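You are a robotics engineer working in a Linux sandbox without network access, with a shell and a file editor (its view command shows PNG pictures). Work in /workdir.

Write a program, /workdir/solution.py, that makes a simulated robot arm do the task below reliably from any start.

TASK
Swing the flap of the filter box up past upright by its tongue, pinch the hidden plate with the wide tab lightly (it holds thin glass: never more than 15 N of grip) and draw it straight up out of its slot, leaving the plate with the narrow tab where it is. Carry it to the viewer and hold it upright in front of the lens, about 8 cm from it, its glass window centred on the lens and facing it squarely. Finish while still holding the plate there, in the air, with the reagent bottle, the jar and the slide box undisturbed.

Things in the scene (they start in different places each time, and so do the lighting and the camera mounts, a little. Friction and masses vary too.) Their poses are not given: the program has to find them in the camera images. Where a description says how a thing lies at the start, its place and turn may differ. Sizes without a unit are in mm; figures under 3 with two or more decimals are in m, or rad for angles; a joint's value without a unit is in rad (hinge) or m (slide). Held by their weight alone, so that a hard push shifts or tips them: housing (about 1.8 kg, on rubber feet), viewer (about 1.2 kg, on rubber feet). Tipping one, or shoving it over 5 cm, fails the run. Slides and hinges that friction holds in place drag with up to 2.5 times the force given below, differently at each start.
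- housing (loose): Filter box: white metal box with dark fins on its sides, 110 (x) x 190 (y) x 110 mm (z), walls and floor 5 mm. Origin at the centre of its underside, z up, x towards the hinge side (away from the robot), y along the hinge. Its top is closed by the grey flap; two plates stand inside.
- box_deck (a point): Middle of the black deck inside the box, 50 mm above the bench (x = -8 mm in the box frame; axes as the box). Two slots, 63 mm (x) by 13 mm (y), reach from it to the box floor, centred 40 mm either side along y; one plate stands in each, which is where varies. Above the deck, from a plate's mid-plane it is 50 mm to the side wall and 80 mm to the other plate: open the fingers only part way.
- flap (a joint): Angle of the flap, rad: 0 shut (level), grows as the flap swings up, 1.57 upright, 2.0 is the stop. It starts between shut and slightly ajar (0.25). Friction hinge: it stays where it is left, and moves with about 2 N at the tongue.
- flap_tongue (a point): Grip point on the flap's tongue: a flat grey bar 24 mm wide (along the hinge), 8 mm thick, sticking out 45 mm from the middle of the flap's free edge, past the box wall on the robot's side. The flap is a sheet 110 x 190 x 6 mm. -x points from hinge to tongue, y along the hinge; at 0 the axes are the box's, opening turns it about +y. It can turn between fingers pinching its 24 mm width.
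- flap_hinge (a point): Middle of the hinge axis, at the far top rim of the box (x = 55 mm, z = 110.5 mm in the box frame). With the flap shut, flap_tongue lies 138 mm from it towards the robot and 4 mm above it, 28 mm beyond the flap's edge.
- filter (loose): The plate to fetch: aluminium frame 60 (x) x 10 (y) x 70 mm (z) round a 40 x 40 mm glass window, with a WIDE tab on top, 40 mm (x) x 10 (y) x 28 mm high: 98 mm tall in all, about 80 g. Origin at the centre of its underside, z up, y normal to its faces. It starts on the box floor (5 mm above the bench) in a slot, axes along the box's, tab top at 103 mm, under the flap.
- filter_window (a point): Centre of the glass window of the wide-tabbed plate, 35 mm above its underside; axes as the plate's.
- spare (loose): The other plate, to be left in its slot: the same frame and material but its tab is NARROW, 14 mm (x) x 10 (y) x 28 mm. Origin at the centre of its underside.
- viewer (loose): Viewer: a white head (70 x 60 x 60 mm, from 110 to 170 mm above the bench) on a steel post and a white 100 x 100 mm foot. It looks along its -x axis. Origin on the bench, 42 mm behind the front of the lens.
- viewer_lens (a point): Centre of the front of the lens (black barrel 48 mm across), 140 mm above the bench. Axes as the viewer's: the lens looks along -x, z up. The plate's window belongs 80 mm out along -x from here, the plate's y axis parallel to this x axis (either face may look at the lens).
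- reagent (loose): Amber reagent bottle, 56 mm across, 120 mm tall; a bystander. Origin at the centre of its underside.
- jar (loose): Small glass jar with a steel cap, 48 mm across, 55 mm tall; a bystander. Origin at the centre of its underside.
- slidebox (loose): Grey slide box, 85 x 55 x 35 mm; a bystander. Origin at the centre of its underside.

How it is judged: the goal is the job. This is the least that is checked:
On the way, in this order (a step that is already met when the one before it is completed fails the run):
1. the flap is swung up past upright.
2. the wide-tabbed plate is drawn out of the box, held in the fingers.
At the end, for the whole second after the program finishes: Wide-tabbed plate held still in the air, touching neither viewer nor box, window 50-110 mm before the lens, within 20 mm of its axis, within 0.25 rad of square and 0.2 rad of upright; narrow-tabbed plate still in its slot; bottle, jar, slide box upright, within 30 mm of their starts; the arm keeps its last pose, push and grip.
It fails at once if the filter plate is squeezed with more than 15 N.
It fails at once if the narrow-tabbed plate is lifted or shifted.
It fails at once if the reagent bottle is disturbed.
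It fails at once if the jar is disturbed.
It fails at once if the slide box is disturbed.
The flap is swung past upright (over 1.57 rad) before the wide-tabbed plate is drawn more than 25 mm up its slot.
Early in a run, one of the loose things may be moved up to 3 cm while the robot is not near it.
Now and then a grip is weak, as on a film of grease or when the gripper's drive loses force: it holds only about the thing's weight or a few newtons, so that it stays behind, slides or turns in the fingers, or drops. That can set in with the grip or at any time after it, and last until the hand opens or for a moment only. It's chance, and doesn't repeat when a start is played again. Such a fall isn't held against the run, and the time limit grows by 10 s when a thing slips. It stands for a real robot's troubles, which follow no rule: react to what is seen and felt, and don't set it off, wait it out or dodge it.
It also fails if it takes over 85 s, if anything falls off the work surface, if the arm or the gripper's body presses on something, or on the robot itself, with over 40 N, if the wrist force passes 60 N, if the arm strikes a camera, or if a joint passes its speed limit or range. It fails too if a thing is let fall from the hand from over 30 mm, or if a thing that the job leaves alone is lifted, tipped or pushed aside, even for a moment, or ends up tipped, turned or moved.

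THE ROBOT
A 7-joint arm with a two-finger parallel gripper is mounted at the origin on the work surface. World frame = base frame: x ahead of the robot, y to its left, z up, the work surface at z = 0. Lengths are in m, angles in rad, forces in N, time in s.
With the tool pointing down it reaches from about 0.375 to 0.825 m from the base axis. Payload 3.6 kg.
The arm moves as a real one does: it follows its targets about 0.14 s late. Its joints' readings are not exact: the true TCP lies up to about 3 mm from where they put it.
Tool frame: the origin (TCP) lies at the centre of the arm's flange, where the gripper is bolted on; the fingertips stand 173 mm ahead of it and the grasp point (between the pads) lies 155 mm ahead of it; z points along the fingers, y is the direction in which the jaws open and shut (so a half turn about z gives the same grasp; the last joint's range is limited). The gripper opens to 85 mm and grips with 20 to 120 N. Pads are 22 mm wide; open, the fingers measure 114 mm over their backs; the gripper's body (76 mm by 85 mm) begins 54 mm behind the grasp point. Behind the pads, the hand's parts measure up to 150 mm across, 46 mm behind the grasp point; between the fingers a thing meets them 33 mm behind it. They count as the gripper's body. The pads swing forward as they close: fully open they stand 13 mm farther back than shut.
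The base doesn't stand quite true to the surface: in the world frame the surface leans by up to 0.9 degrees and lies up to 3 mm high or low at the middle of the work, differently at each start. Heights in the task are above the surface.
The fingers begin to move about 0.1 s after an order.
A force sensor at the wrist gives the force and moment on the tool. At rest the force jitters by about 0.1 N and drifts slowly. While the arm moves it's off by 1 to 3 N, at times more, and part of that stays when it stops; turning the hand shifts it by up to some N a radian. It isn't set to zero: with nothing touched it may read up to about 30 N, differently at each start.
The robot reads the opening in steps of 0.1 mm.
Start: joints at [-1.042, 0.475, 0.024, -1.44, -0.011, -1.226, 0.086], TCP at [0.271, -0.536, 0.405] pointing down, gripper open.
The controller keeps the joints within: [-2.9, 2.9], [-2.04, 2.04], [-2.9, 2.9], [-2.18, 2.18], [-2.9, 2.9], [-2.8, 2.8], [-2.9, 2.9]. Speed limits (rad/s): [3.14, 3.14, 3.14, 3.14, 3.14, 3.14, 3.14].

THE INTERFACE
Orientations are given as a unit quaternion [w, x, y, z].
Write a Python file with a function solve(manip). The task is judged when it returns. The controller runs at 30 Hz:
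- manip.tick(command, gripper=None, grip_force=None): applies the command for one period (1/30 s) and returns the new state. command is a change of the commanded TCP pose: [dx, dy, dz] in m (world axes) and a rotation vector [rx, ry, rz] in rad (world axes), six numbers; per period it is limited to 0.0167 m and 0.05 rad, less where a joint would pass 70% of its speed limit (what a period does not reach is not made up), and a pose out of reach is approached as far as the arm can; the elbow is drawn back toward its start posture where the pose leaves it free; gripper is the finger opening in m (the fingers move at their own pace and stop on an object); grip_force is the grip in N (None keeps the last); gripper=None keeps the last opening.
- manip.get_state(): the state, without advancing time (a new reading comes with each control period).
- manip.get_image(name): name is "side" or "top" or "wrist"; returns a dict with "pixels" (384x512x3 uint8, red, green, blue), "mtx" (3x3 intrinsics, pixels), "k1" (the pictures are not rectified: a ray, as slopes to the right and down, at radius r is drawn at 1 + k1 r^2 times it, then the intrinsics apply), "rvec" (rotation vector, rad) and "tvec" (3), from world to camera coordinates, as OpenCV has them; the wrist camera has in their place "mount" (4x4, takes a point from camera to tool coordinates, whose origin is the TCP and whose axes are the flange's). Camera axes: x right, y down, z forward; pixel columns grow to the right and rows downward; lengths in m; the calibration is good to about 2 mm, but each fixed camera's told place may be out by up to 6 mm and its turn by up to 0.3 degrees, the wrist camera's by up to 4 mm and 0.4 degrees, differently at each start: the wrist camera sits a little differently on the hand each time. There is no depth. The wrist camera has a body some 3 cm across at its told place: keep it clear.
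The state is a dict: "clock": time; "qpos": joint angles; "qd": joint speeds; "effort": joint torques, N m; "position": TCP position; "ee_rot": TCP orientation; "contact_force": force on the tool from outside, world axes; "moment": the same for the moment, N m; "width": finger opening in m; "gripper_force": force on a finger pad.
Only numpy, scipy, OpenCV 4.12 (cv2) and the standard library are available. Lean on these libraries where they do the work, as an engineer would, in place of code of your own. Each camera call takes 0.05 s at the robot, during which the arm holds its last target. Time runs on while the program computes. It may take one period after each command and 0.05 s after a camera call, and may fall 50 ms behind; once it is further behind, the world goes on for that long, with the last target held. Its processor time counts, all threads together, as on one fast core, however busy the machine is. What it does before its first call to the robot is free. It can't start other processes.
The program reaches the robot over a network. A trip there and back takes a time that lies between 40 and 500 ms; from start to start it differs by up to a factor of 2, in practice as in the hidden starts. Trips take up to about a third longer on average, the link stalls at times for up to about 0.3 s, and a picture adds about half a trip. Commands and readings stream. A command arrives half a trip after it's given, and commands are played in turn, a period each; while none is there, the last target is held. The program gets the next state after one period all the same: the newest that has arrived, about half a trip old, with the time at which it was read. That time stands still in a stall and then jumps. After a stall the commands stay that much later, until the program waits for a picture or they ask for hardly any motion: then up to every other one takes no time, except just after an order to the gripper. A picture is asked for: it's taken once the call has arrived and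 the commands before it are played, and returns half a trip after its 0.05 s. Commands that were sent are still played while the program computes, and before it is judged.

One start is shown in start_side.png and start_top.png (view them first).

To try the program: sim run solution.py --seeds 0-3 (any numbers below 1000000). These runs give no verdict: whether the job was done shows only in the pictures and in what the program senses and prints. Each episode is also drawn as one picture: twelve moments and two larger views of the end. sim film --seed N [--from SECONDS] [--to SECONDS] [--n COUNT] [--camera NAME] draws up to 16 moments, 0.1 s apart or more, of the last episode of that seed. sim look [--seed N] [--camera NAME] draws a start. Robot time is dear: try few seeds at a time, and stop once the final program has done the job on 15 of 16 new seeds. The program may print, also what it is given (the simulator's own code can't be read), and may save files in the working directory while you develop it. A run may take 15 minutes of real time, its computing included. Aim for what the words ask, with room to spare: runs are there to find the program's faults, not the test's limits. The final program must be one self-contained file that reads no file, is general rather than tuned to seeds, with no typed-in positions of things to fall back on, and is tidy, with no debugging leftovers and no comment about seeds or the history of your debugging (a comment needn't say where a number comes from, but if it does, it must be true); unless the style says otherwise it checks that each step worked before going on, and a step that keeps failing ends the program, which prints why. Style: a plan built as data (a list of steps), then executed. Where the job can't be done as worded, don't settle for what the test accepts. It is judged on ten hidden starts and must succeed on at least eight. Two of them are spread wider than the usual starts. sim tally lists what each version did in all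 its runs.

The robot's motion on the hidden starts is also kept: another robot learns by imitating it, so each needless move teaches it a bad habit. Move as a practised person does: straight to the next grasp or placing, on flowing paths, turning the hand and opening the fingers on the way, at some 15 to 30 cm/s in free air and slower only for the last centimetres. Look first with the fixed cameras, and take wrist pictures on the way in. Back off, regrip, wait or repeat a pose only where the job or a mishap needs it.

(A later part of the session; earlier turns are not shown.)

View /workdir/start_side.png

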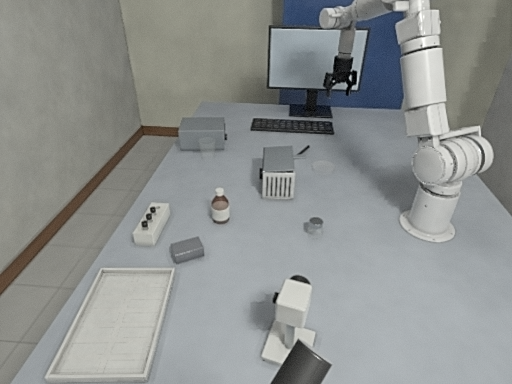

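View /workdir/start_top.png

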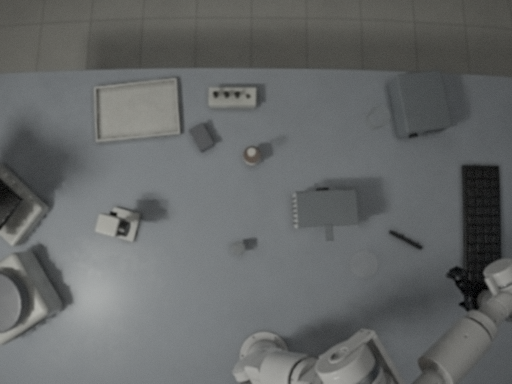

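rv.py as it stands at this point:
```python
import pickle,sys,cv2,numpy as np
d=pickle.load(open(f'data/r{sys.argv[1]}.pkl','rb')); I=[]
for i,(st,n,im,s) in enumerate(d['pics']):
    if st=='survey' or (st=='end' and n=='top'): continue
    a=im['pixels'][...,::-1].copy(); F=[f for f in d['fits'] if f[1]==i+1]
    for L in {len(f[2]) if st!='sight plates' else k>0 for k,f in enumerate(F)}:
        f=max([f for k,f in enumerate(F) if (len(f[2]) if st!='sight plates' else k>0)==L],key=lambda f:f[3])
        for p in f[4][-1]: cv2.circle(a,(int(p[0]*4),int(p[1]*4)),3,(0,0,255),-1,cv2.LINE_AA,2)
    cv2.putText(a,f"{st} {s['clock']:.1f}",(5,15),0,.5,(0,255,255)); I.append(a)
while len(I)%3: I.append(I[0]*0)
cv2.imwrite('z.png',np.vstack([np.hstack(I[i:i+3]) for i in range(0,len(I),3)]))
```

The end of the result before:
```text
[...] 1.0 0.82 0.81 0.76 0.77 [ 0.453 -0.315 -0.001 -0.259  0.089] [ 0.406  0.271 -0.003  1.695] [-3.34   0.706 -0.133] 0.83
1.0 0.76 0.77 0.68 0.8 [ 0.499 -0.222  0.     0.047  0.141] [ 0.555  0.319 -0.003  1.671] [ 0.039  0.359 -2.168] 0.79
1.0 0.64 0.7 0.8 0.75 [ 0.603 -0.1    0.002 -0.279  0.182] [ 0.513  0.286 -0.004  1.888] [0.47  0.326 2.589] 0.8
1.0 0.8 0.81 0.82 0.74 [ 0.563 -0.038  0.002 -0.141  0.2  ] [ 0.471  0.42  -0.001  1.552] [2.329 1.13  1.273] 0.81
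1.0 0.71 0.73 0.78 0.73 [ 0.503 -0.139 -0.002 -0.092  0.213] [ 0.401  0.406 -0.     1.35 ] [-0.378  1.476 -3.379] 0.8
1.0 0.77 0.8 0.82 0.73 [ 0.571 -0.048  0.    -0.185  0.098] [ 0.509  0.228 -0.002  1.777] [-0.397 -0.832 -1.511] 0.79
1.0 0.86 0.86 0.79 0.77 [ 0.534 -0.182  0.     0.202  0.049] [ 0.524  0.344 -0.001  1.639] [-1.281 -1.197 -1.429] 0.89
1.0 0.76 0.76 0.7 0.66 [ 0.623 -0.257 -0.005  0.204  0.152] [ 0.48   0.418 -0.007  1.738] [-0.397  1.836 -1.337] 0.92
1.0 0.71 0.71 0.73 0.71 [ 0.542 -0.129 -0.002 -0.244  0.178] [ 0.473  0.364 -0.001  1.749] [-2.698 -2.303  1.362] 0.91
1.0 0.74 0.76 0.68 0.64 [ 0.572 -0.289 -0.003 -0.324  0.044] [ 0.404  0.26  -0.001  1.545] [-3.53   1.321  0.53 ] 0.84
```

```bash
cd /workdir; sim run dev.py --seeds 0-1
```

```text
seed 0: ran (18.16 s, 0.52 s of it while the program computed)
  peaks (forces smoothed over 0.04 s; joint_speed as a share of its limit): {'wrist_N': 9.09, 'joint_speed': 0.31}
  printed:
    [survey] t=0.0 dF=[0. 0. 0.] grip end 0.0 max 0.0 w=85.5 cmd=0.00 sup [1.0, 0.82, 0.72, 0.61, 0.78] [ 0.5116 -0.1183 -0.001  -0.3375 -0.0035] [ 0.4754  0.2255 -0.0009  1.6023]
    [sight tongue] t=3.7 dF=[-4.2  1.8 -1.7] grip end 0.0 max 0.0 w=50.0 cmd=50.00 sup [0.79, 0.71] [ 0.5087 -0.119  -0.0016 -0.3212 -0.0059] 
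    [pinch tongue] t=5.3 dF=[0.9 2.  1.8] grip end 25.1 max 25.1 w=23.5 cmd=0.00 sup []  
    [swing flap] t=7.2 dF=[ -6.3  -4.3 -10.7] grip end 30.5 max 30.5 w=23.5 cmd=0.00 sup []  
    [sight plates] t=8.9 dF=[ 6.5 -1.9 -4.9] grip end 0.0 max 30.8 w=36.0 cmd=36.00 sup [0.98, 0.98, 0.78] [ 0.508  -0.1192  0.0002 -0.3287  1.87  ] 
    [pinch tab] t=11.8 dF=[1.6 1.2 7.4] grip end 7.8 max 7.8 w=9.9 cmd=9.72 sup []  
    [draw and carry] t=14.1 dF=[-1.9 -2.5 -9.5] grip end 7.2 max 7.8 w=9.9 cmd=9.72 sup []  
    [sight viewer] t=14.7 dF=[ 0.2 -1.1 -1.4] grip end 7.2 max 7.2 w=9.9 cmd=9.72 sup [0.74, 0.74]  [ 0.4728  0.2127 -0.0078  1.6171]
    [present] t=15.7 dF=[-1.3 -0.8  1.2] grip end 7.2 max 7.2 w=9.9 cmd=9.72 sup []  
    Done: the plate is held before the lens.
    tag 511_118
seed 1: ran (11.31 s, 0.42 s of it while the program computed)
  peaks (forces smoothed over 0.04 s; joint_speed as a share of its limit): {'wrist_N': 26.4, 'joint_speed': 0.3}
  printed:
    [survey] t=0.0 dF=[0. 0. 0.] grip end 0.0 max 0.0 w=85.5 cmd=0.00 sup [1.0, 0.7, 0.72, 0.81, 0.77] [ 0.6327 -0.195  -0.003   0.3257  0.2074] [0.3952 0.2426 0.0022 1.4903]
    [sight tongue] t=3.6 dF=[3.1 5.9 2.6] grip end 0.0 max 0.0 w=50.0 cmd=50.00 sup [0.81, 0.81] [ 0.6284 -0.2039 -0.0053  0.326   0.1964] 
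    [pinch tongue] t=5.2 dF=[ 4.6 -3.1  2.3] grip end 24.6 max 24.6 w=23.5 cmd=0.00 sup []  
    [swing flap] t=7.0 dF=[-10.9   2.5 -10.8] grip end 30.0 max 30.0 w=23.5 cmd=0.00 sup []  
    [sight plates] t=7.9 dF=[12.3  4.7 18.7] grip end 11.0 max 30.5 w=36.0 cmd=36.00 sup [] [ 0.6284 -0.2039 -0.0053  0.326   1.92  ] 
    sight plates: the hand met something hard
    [sight plates] t=8.1 dF=[ -7.1   1.8 -26. ] grip end 0.8 max 13.1 w=36.0 cmd=36.00 sup [] [ 0.6284 -0.2039 -0.0053  0.326   1.92  ] 
    sight plates: the hand met something hard
    [sight plates] t=8.8 dF=[-3.4 -2.4  1. ] grip end 0.0 max 0.8 w=36.0 cmd=36.00 sup [0.27] [ 0.6283 -0.203  -0.0052  0.3236  1.1   ] 
    sight plates: the flap is not open far enough
    Giving up: 'sight plates' failed 3 times.
    tag 632_195
seed 0 drawn, picture: /workdir/pics/film_15_0.png
seed 1 drawn, picture: /workdir/pics/film_15_1.png
2 run
```

```bash
cd /workdir; python3 rv.py 511_118; cp z.png z0.png; python3 rv.py 632_195; sim film --seed 1 --from 5 --to 9 --n 12; cat > lg.py <<'E'
import pickle,sys,numpy as np,solution as S
np.set_printoptions(precision=1,suppress=True,linewidth=200)
d=pickle.load(open(f'data/r{sys.argv[1]}.pkl','rb')); a,b,k=float(sys.argv[2]),float(sys.argv[3]),int(sys.argv[4])
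B=np.linalg.inv(S.standing(d['info'][1][1])); F0=None
for st,op,s,T in d['log'][::k]:
    if a<s['clock']<b:
        if F0 is None: F0=s['contact_force']
        H=S.pose(s['position'],S.Rotation.from_quat(np.roll(s['ee_rot'],-1)).as_rotvec())@S.pose((0,0,.155))
        print(f"{st[:12]:12} {s['clock']:.2f}",(B@T)[:3,3]*1e3,(B@H)[:3,3]*1e3,B[:3,:3]@(s['contact_force']-F0),f"cmd {op*1e3:.2f} w {s['width']*1e3:.1f} g {s['gripper_force']:.1f} q4 {s['qpos'][3]:.2f} tilt {(B@T)[0,2]:.2f}")
E
python3 lg.py 632_195 4.8 8.6 3; python3 lg.py 511_118 9.5 14 3
```

View /workdir/z0.png

View /workdir/z.png

```text
picture: /workdir/pics/part_0_1.png
pinch tongue 4.86 [-79.6  -0.  141.3] [-73.7   3.8 150.7] [0. 0. 0.] cmd 0.00 w 50.0 g 0.0 q4 -1.62 tilt 0.00
pinch tongue 4.96 [-79.6  -0.  141.3] [-72.7   5.1 144.6] [-0.1  0.4 -0.5] cmd 0.00 w 50.0 g 0.0 q4 -1.62 tilt 0.00
pinch tongue 5.06 [-79.6  -0.  141.3] [-72.6   5.5 142.3] [-0.2  0.   0.2] cmd 0.00 w 47.5 g 0.0 q4 -1.62 tilt 0.00
pinch tongue 5.15 [-79.6  -0.  141.3] [-73.2   5.4 141.6] [-0.1 -0.1  0.4] cmd 0.00 w 34.3 g 0.0 q4 -1.62 tilt 0.00
pinch tongue 5.23 [-79.6  -0.  141.3] [-73.7   2.8 141.5] [ 4.  -3.4  1. ] cmd 0.00 w 23.5 g 24.6 q4 -1.62 tilt 0.00
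swing flap   5.36 [-79.4  -0.  142.1] [-74.   3. 141.] [ 4.5 -3.6  0.6] cmd 0.00 w 23.5 g 24.7 q4 -1.62 tilt 0.00
swing flap   5.46 [-77.7  -0.  147.6] [-74.   3. 141.] [ 4.2 -3.9  0.5] cmd 0.00 w 23.5 g 24.7 q4 -1.62 tilt 0.00
swing flap   5.54 [-73.7  -0.  159.6] [-74.   3. 141.] [ 4.3 -3.8  0.6] cmd 0.00 w 23.5 g 24.7 q4 -1.62 tilt 0.00
swing flap   5.64 [-66.8   0.  174.9] [-74.    3.1 141.3] [ 3.6 -3.7 -4. ] cmd 0.00 w 23.5 g 24.3 q4 -1.62 tilt 0.00
swing flap   5.75 [-57.9   0.  189.3] [-73.5   3.6 144.7] [ 2.7 -3.2 -5.2] cmd 0.00 w 23.5 g 24.5 q4 -1.61 tilt 0.00
swing flap   5.86 [-47.4  -0.  202.6] [-70.4   3.7 155.2] [ 0.9 -2.8 -5.7] cmd 0.00 w 23.5 g 24.7 q4 -1.58 tilt 0.00
swing flap   5.94 [-35.3  -0.  214.5] [-65.7   3.6 166.8] [-0.6 -1.2 -5.6] cmd 0.00 w 23.5 g 24.9 q4 -1.56 tilt 0.00
swing flap   6.06 [-21.8  -0.  224.8] [-56.9   3.3 183.3] [-0.1 -1.7 -5. ] cmd 0.00 w 23.5 g 25.3 q4 -1.52 tilt 0.00
swing flap   6.16 [ -7.2  -0.  233.4] [-46.5   3.1 197.8] [ 0.8 -1.1 -7.5] cmd 0.00 w 23.5 g 25.8 q4 -1.48 tilt 0.00
swing flap   6.25 [  8.3  -0.  240.1] [-34.6   2.9 210.7] [ 0.7 -1.7 -7.1] cmd 0.00 w 23.5 g 26.5 q4 -1.43 tilt 0.00
swing flap   6.36 [ 24.6  -0.  244.8] [-21.4   2.6 222. ] [-0.1 -1.2 -9.7] cmd 0.00 w 23.5 g 27.3 q4 -1.38 tilt 0.00
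swing flap   6.46 [ 41.4  -0.  247.6] [ -8.6   2.4 230.5] [ -2.1  -2.2 -10.1] cmd 0.00 w 23.5 g 27.7 q4 -1.33 tilt 0.00
swing flap   6.56 [ 58.3  -0.  248.2] [  6.1   2.1 237.7] [-4.1 -0.3 -5.2] cmd 0.00 w 23.5 g 28.5 q4 -1.28 tilt 0.00
swing flap   6.66 [ 75.2  -0.  246.7] [ 22.    1.8 243.1] [-6.1 -0.6 -2.8] cmd 0.00 w 23.5 g 29.1 q4 -1.22 tilt 0.00
swing flap   6.75 [ 91.1  -0.  243.4] [ 37.2   1.6 246.4] [-5.5 -0.2 -0.3] cmd 0.00 w 23.5 g 29.5 q4 -1.17 tilt 0.00
swing flap   6.86 [101.8  -0.  240.2] [ 55.7   1.3 247.9] [-5.4  0.6  1.2] cmd 0.00 w 23.5 g 29.5 q4 -1.11 tilt 0.00
swing flap   6.96 [105.7  -0.  238.9] [ 72.8   1.1 247.3] [-6.3  0.7  4.3] cmd 0.00 w 23.5 g 29.9 q4 -1.05 tilt 0.00
sight plates 7.06 [106.   -0.  238.8] [ 88.4   0.9 245. ] [-4.4 -1.2  4.9] cmd 42.00 w 23.5 g 30.2 q4 -1.00 tilt 0.00
sight plates 7.16 [106.   -0.  238.8] [ 98.9   0.8 242. ] [-3.9 -0.8  4.2] cmd 42.00 w 23.5 g 30.3 q4 -0.97 tilt 0.00
sight plates 7.26 [105.8  -0.  238.8] [104.7   0.7 240.1] [-4.2 -2.4  3.2] cmd 36.00 w 23.5 g 30.4 q4 -0.95 tilt 0.00
sight plates 7.33 [102.2  -0.  238.5] [107.5   2.2 239.2] [-0.8 -1.7  0.5] cmd 36.00 w 27.1 g 1.3 q4 -0.94 tilt 0.00
sight plates 7.45 [ 91.8  -0.  237.7] [112.9   7.5 238.7] [-0.1 -0.4  0.6] cmd 36.00 w 41.7 g 0.0 q4 -0.94 tilt 0.01
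sight plates 7.55 [ 74.3  -0.  236.5] [114.6   8.2 239.1] [-1.5 -3.7 -0.1] cmd 36.00 w 36.9 g 1.9 q4 -0.94 tilt 0.02
sight plates 7.66 [ 49.9  -0.  234.6] [110.6   7.7 235.8] [-0.9 -0.6  0.1] cmd 36.00 w 36.0 g 0.0 q4 -0.96 tilt 0.03
sight plates 7.76 [ 22.4  -0.  232.6] [101.    7.4 234.3] [ 6.2 -1.7  8.5] cmd 36.00 w 36.0 g 5.1 q4 -1.00 tilt 0.05
sight plates 7.86 [  0.8   0.  231. ] [ 87.8   7.9 237.3] [ 7.7 -1.9 19.9] cmd 36.00 w 36.0 g 9.9 q4 -1.07 tilt 0.06
sight plates 7.95 [-10.    0.  230.2] [ 67.3   7.8 239.3] [ 5.   1.3 27.7] cmd 36.00 w 36.0 g 10.9 q4 -1.15 tilt 0.07
sight plates 8.06 [-13.6   0.  230. ] [ 36.5   8.  236.3] [-1.3  3.6 11.4] cmd 36.00 w 36.0 g 5.8 q4 -1.25 tilt 0.07
sight plates 8.16 [-20.8  -0.  229.4] [ 14.1   7.1 231.1] [ 1.1 -0.1  0.8] cmd 36.00 w 36.0 g 0.8 q4 -1.32 tilt 0.07
sight plates 8.26 [-22.1  -0.  229.3] [ -0.2   3.4 229.8] [-0.4 -0.8  0.4] cmd 36.00 w 36.0 g 0.0 q4 -1.36 tilt 0.07
sight plates 8.36 [-23.1   0.  229.2] [ -9.7   2.  228.5] [-1.1 -0.8 -0.1] cmd 36.00 w 36.0 g 0.0 q4 -1.38 tilt 0.07
sight plates 8.46 [-23.1   0.  229.2] [-12.6   5.  228.4] [-0.5 -0.1  0. ] cmd 36.00 w 36.0 g 0.0 q4 -1.40 tilt 0.07
pinch tab    9.57 [-14.2 -31.1 165.5] [-28.9  -4.3 219.7] [0. 0. 0.] cmd 36.00 w 36.0 g 0.0 q4 -1.90 tilt 0.15
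pinch tab    9.66 [ -9.9 -38.7 147.6] [-26.5  -9.6 209.4] [ 0.5 -1.  -0.7] cmd 36.00 w 36.0 g 0.0 q4 -1.91 tilt 0.15
pinch tab    9.77 [ -8.8 -40.7 131.1] [-22.  -16.4 195.2] [-0.7  0.6  0.4] cmd 36.00 w 36.0 g 0.0 q4 -1.92 tilt 0.15
pinch tab    9.87 [ -8.8 -40.7 116.9] [-16.7 -26.2 176.2] [-0.5 -0.7 -0.8] cmd 36.00 w 36.0 g 0.0 q4 -1.93 tilt 0.15
pinch tab    9.97 [ -8.8 -40.7 108.5] [-12.1 -35.7 157.4] [-1.5 -0.4 -1.6] cmd 36.00 w 36.0 g 0.0 q4 -1.94 tilt 0.15
pinch tab    10.07 [ -8.8 -40.7 101.6] [ -9.6 -44.6 138.7] [-0.  -1.1 -0.8] cmd 36.00 w 36.0 g 0.0 q4 -1.95 tilt 0.15
pinch tab    10.18 [ -8.8 -40.7  97.2] [ -9.1 -44.7 123.7] [-0.5  0.1 -0.9] cmd 36.00 w 36.0 g 0.0 q4 -1.96 tilt 0.15
pinch tab    10.27 [ -8.8 -40.7  96.8] [ -9.  -43.7 113.8] [-0.7 -0.6 -1.1] cmd 11.50 w 36.0 g 0.0 q4 -1.97 tilt 0.15
pinch tab    10.38 [ -8.8 -40.7  96.8] [ -8.8 -42.4 105.2] [-0.  -0.6 -0.8] cmd 11.50 w 36.0 g 0.0 q4 -1.98 tilt 0.15
pinch tab    10.47 [ -8.8 -40.7  96.8] [ -9.  -41.  100.1] [ 0.   0.9 -0.8] cmd 9.90 w 36.0 g 0.0 q4 -1.98 tilt 0.15
pinch tab    10.56 [ -8.8 -40.7  96.8] [ -8.9 -41.1  97.9] [-0.3 -0.3 -0.4] cmd 9.90 w 35.5 g 0.0 q4 -1.98 tilt 0.15
pinch tab    10.67 [ -8.8 -40.7  96.8] [ -8.9 -41.1  97.3] [ 0.1 -0.3 -0.3] cmd 9.90 w 20.2 g 0.0 q4 -1.98 tilt 0.15
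pinch tab    10.75 [ -8.8 -40.7  96.8] [ -9.  -41.2  97.1] [-0.4 -0.4 -0.3] cmd 9.90 w 11.6 g 0.0 q4 -1.98 tilt 0.15
pinch tab    10.88 [ -8.8 -40.7  96.8] [ -9.1 -41.2  97. ] [ 0.2 -0.   1.7] cmd 9.90 w 10.0 g 2.8 q4 -1.98 tilt 0.15
pinch tab    10.97 [ -8.8 -40.7  96.8] [ -9.2 -41.3  97. ] [0.3 0.1 3.1] cmd 9.90 w 10.0 g 3.0 q4 -1.98 tilt 0.15
pinch tab    11.07 [ -8.8 -40.7  96.8] [ -9.2 -41.3  96.9] [0.  0.2 5. ] cmd 9.90 w 10.0 g 3.4 q4 -1.98 tilt 0.15
pinch tab    11.18 [ -8.8 -40.7  96.8] [ -9.2 -41.4  96.9] [-0.1  0.   6.1] cmd 9.72 w 10.0 g 3.7 q4 -1.98 tilt 0.15
pinch tab    11.28 [ -8.8 -40.7  96.8] [ -9.2 -41.4  96.9] [-0.3  0.2  6.9] cmd 9.72 w 10.0 g 3.9 q4 -1.98 tilt 0.15
pinch tab    11.37 [ -8.8 -40.7  96.8] [ -9.2 -41.4  96.9] [-0.4  0.2  7.1] cmd 9.72 w 10.0 g 3.9 q4 -1.98 tilt 0.15
pinch tab    11.47 [ -8.8 -40.7  96.8] [ -9.2 -41.4  96.9] [-0.3  0.3  6.4] cmd 9.72 w 9.9 g 7.6 q4 -1.98 tilt 0.15
pinch tab    11.57 [ -8.8 -40.7  96.8] [ -9.2 -41.4  96.8] [-0.4  0.2  6.9] cmd 9.72 w 9.9 g 7.8 q4 -1.98 tilt 0.15
pinch tab    11.68 [ -8.8 -40.7  96.8] [ -9.2 -41.4  96.8] [-0.4 -0.1  6.8] cmd 9.72 w 9.9 g 7.8 q4 -1.98 tilt 0.15
pinch tab    11.78 [ -8.8 -40.7  96.8] [ -9.2 -41.4  96.9] [-0.2  0.4  6.9] cmd 9.72 w 9.9 g 7.8 q4 -1.98 tilt 0.15
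draw and car 11.87 [ -8.8 -40.7  97. ] [ -9.2 -41.4  96.9] [-0.5  0.   7. ] cmd 9.72 w 9.9 g 7.8 q4 -1.98 tilt 0.15
draw and car 11.97 [ -8.8 -40.7 100.4] [ -9.2 -41.4  96.9] [-0.3  0.   6.7] cmd 9.72 w 9.9 g 7.8 q4 -1.98 tilt 0.15
draw and car 12.07 [ -8.8 -40.7 107.3] [ -9.2 -41.4  96.9] [-0.1  0.1  6.9] cmd 9.72 w 9.9 g 7.8 q4 -1.98 tilt 0.15
draw and car 12.18 [ -8.8 -40.7 114.3] [ -9.2 -41.4  96.9] [ 0.3 -0.   3.8] cmd 9.72 w 9.9 g 7.6 q4 -1.98 tilt 0.15
draw and car 12.27 [ -8.8 -40.7 123. ] [-10.6 -41.5  97.1] [-0.1 -0.5 -1.6] cmd 9.72 w 9.9 g 7.2 q4 -1.98 tilt 0.15
draw and car 12.38 [ -8.8 -40.7 137.6] [-10.6 -41.4 101.9] [ 0.5 -0.2 -2.3] cmd 9.72 w 9.9 g 7.2 q4 -1.97 tilt 0.15
draw and car 12.47 [ -8.8 -40.7 155.6] [-10.5 -41.3 108.7] [-0.2  0.3 -1.2] cmd 9.72 w 9.9 g 7.2 q4 -1.97 tilt 0.15
draw and car 12.57 [ -8.8 -40.7 179.2] [-10.3 -41.2 118.4] [-0.4  0.4 -1.8] cmd 9.72 w 9.9 g 7.2 q4 -1.96 tilt 0.15
draw and car 12.68 [ -8.8 -40.7 203. ] [ -9.9 -41.2 131.5] [-0.4 -0.8 -2. ] cmd 9.72 w 9.9 g 7.2 q4 -1.95 tilt 0.15
draw and car 12.76 [ -8.8 -40.7 220. ] [ -9.8 -41.1 145.1] [-0.6 -0.5 -1.5] cmd 9.72 w 9.9 g 7.2 q4 -1.93 tilt 0.15
draw and car 12.88 [ -9.5 -38.7 230.7] [ -9.7 -41.  169.4] [-0.8 -0.2 -1.6] cmd 9.72 w 9.9 g 7.2 q4 -1.90 tilt 0.15
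draw and car 12.97 [-11.9 -32.1 236.1] [ -9.2 -41.  192.6] [ 0.7 -0.6 -0.4] cmd 9.72 w 9.9 g 7.2 q4 -1.88 tilt 0.15
draw and car 13.07 [-16.4 -20.1 237.1] [ -9.1 -41.  210.4] [ 0.3  0.3 -0.7] cmd 9.72 w 9.9 g 7.2 q4 -1.85 tilt 0.15
draw and car 13.16 [-23.1  -1.8 237.4] [ -9.7 -40.3 223.3] [ 0.3 -0.5 -0.4] cmd 9.72 w 9.9 g 7.2 q4 -1.84 tilt 0.15
draw and car 13.27 [-32.2  22.9 237.8] [-11.6 -37.4 232.4] [-0.7 -0.4 -1.1] cmd 9.72 w 9.9 g 7.2 q4 -1.83 tilt 0.15
draw and car 13.36 [-42.5  50.9 238.3] [-13.1 -32.4 236.9] [ 0.6 -1.7 -1.3] cmd 9.72 w 9.9 g 7.2 q4 -1.83 tilt 0.15
draw and car 13.47 [-52.9  79.1 238.7] [-18.6 -14.3 238.5] [-0.8 -1.4 -0.5] cmd 9.72 w 9.9 g 7.2 q4 -1.84 tilt 0.15
draw and car 13.56 [-63.3 107.2 239.2] [-26.5   9.4 238.5] [-0.8 -0.7 -1.6] cmd 9.72 w 9.9 g 7.2 q4 -1.86 tilt 0.15
draw and car 13.67 [-73.6 135.4 239.6] [-36.9  38.3 239.1] [-0.1 -0.9 -1.3] cmd 9.72 w 9.9 g 7.2 q4 -1.87 tilt 0.14
draw and car 13.77 [-83.2 161.3 240. ] [-47.1  66.2 239.6] [-1.  -1.5  0.3] cmd 9.72 w 9.9 g 7.2 q4 -1.89 tilt 0.14
draw and car 13.87 [-90.5 181.  240.4] [-57.8  95.2 240.1] [-1.5 -1.7 -1.2] cmd 9.72 w 9.9 g 7.2 q4 -1.90 tilt 0.14
draw and car 13.97 [-95.3 194.2 240.6] [-68.6 125.  240.7] [-2.  -1.1  0.2] cmd 9.72 w 9.9 g 7.2 q4 -1.90 tilt 0.14
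```

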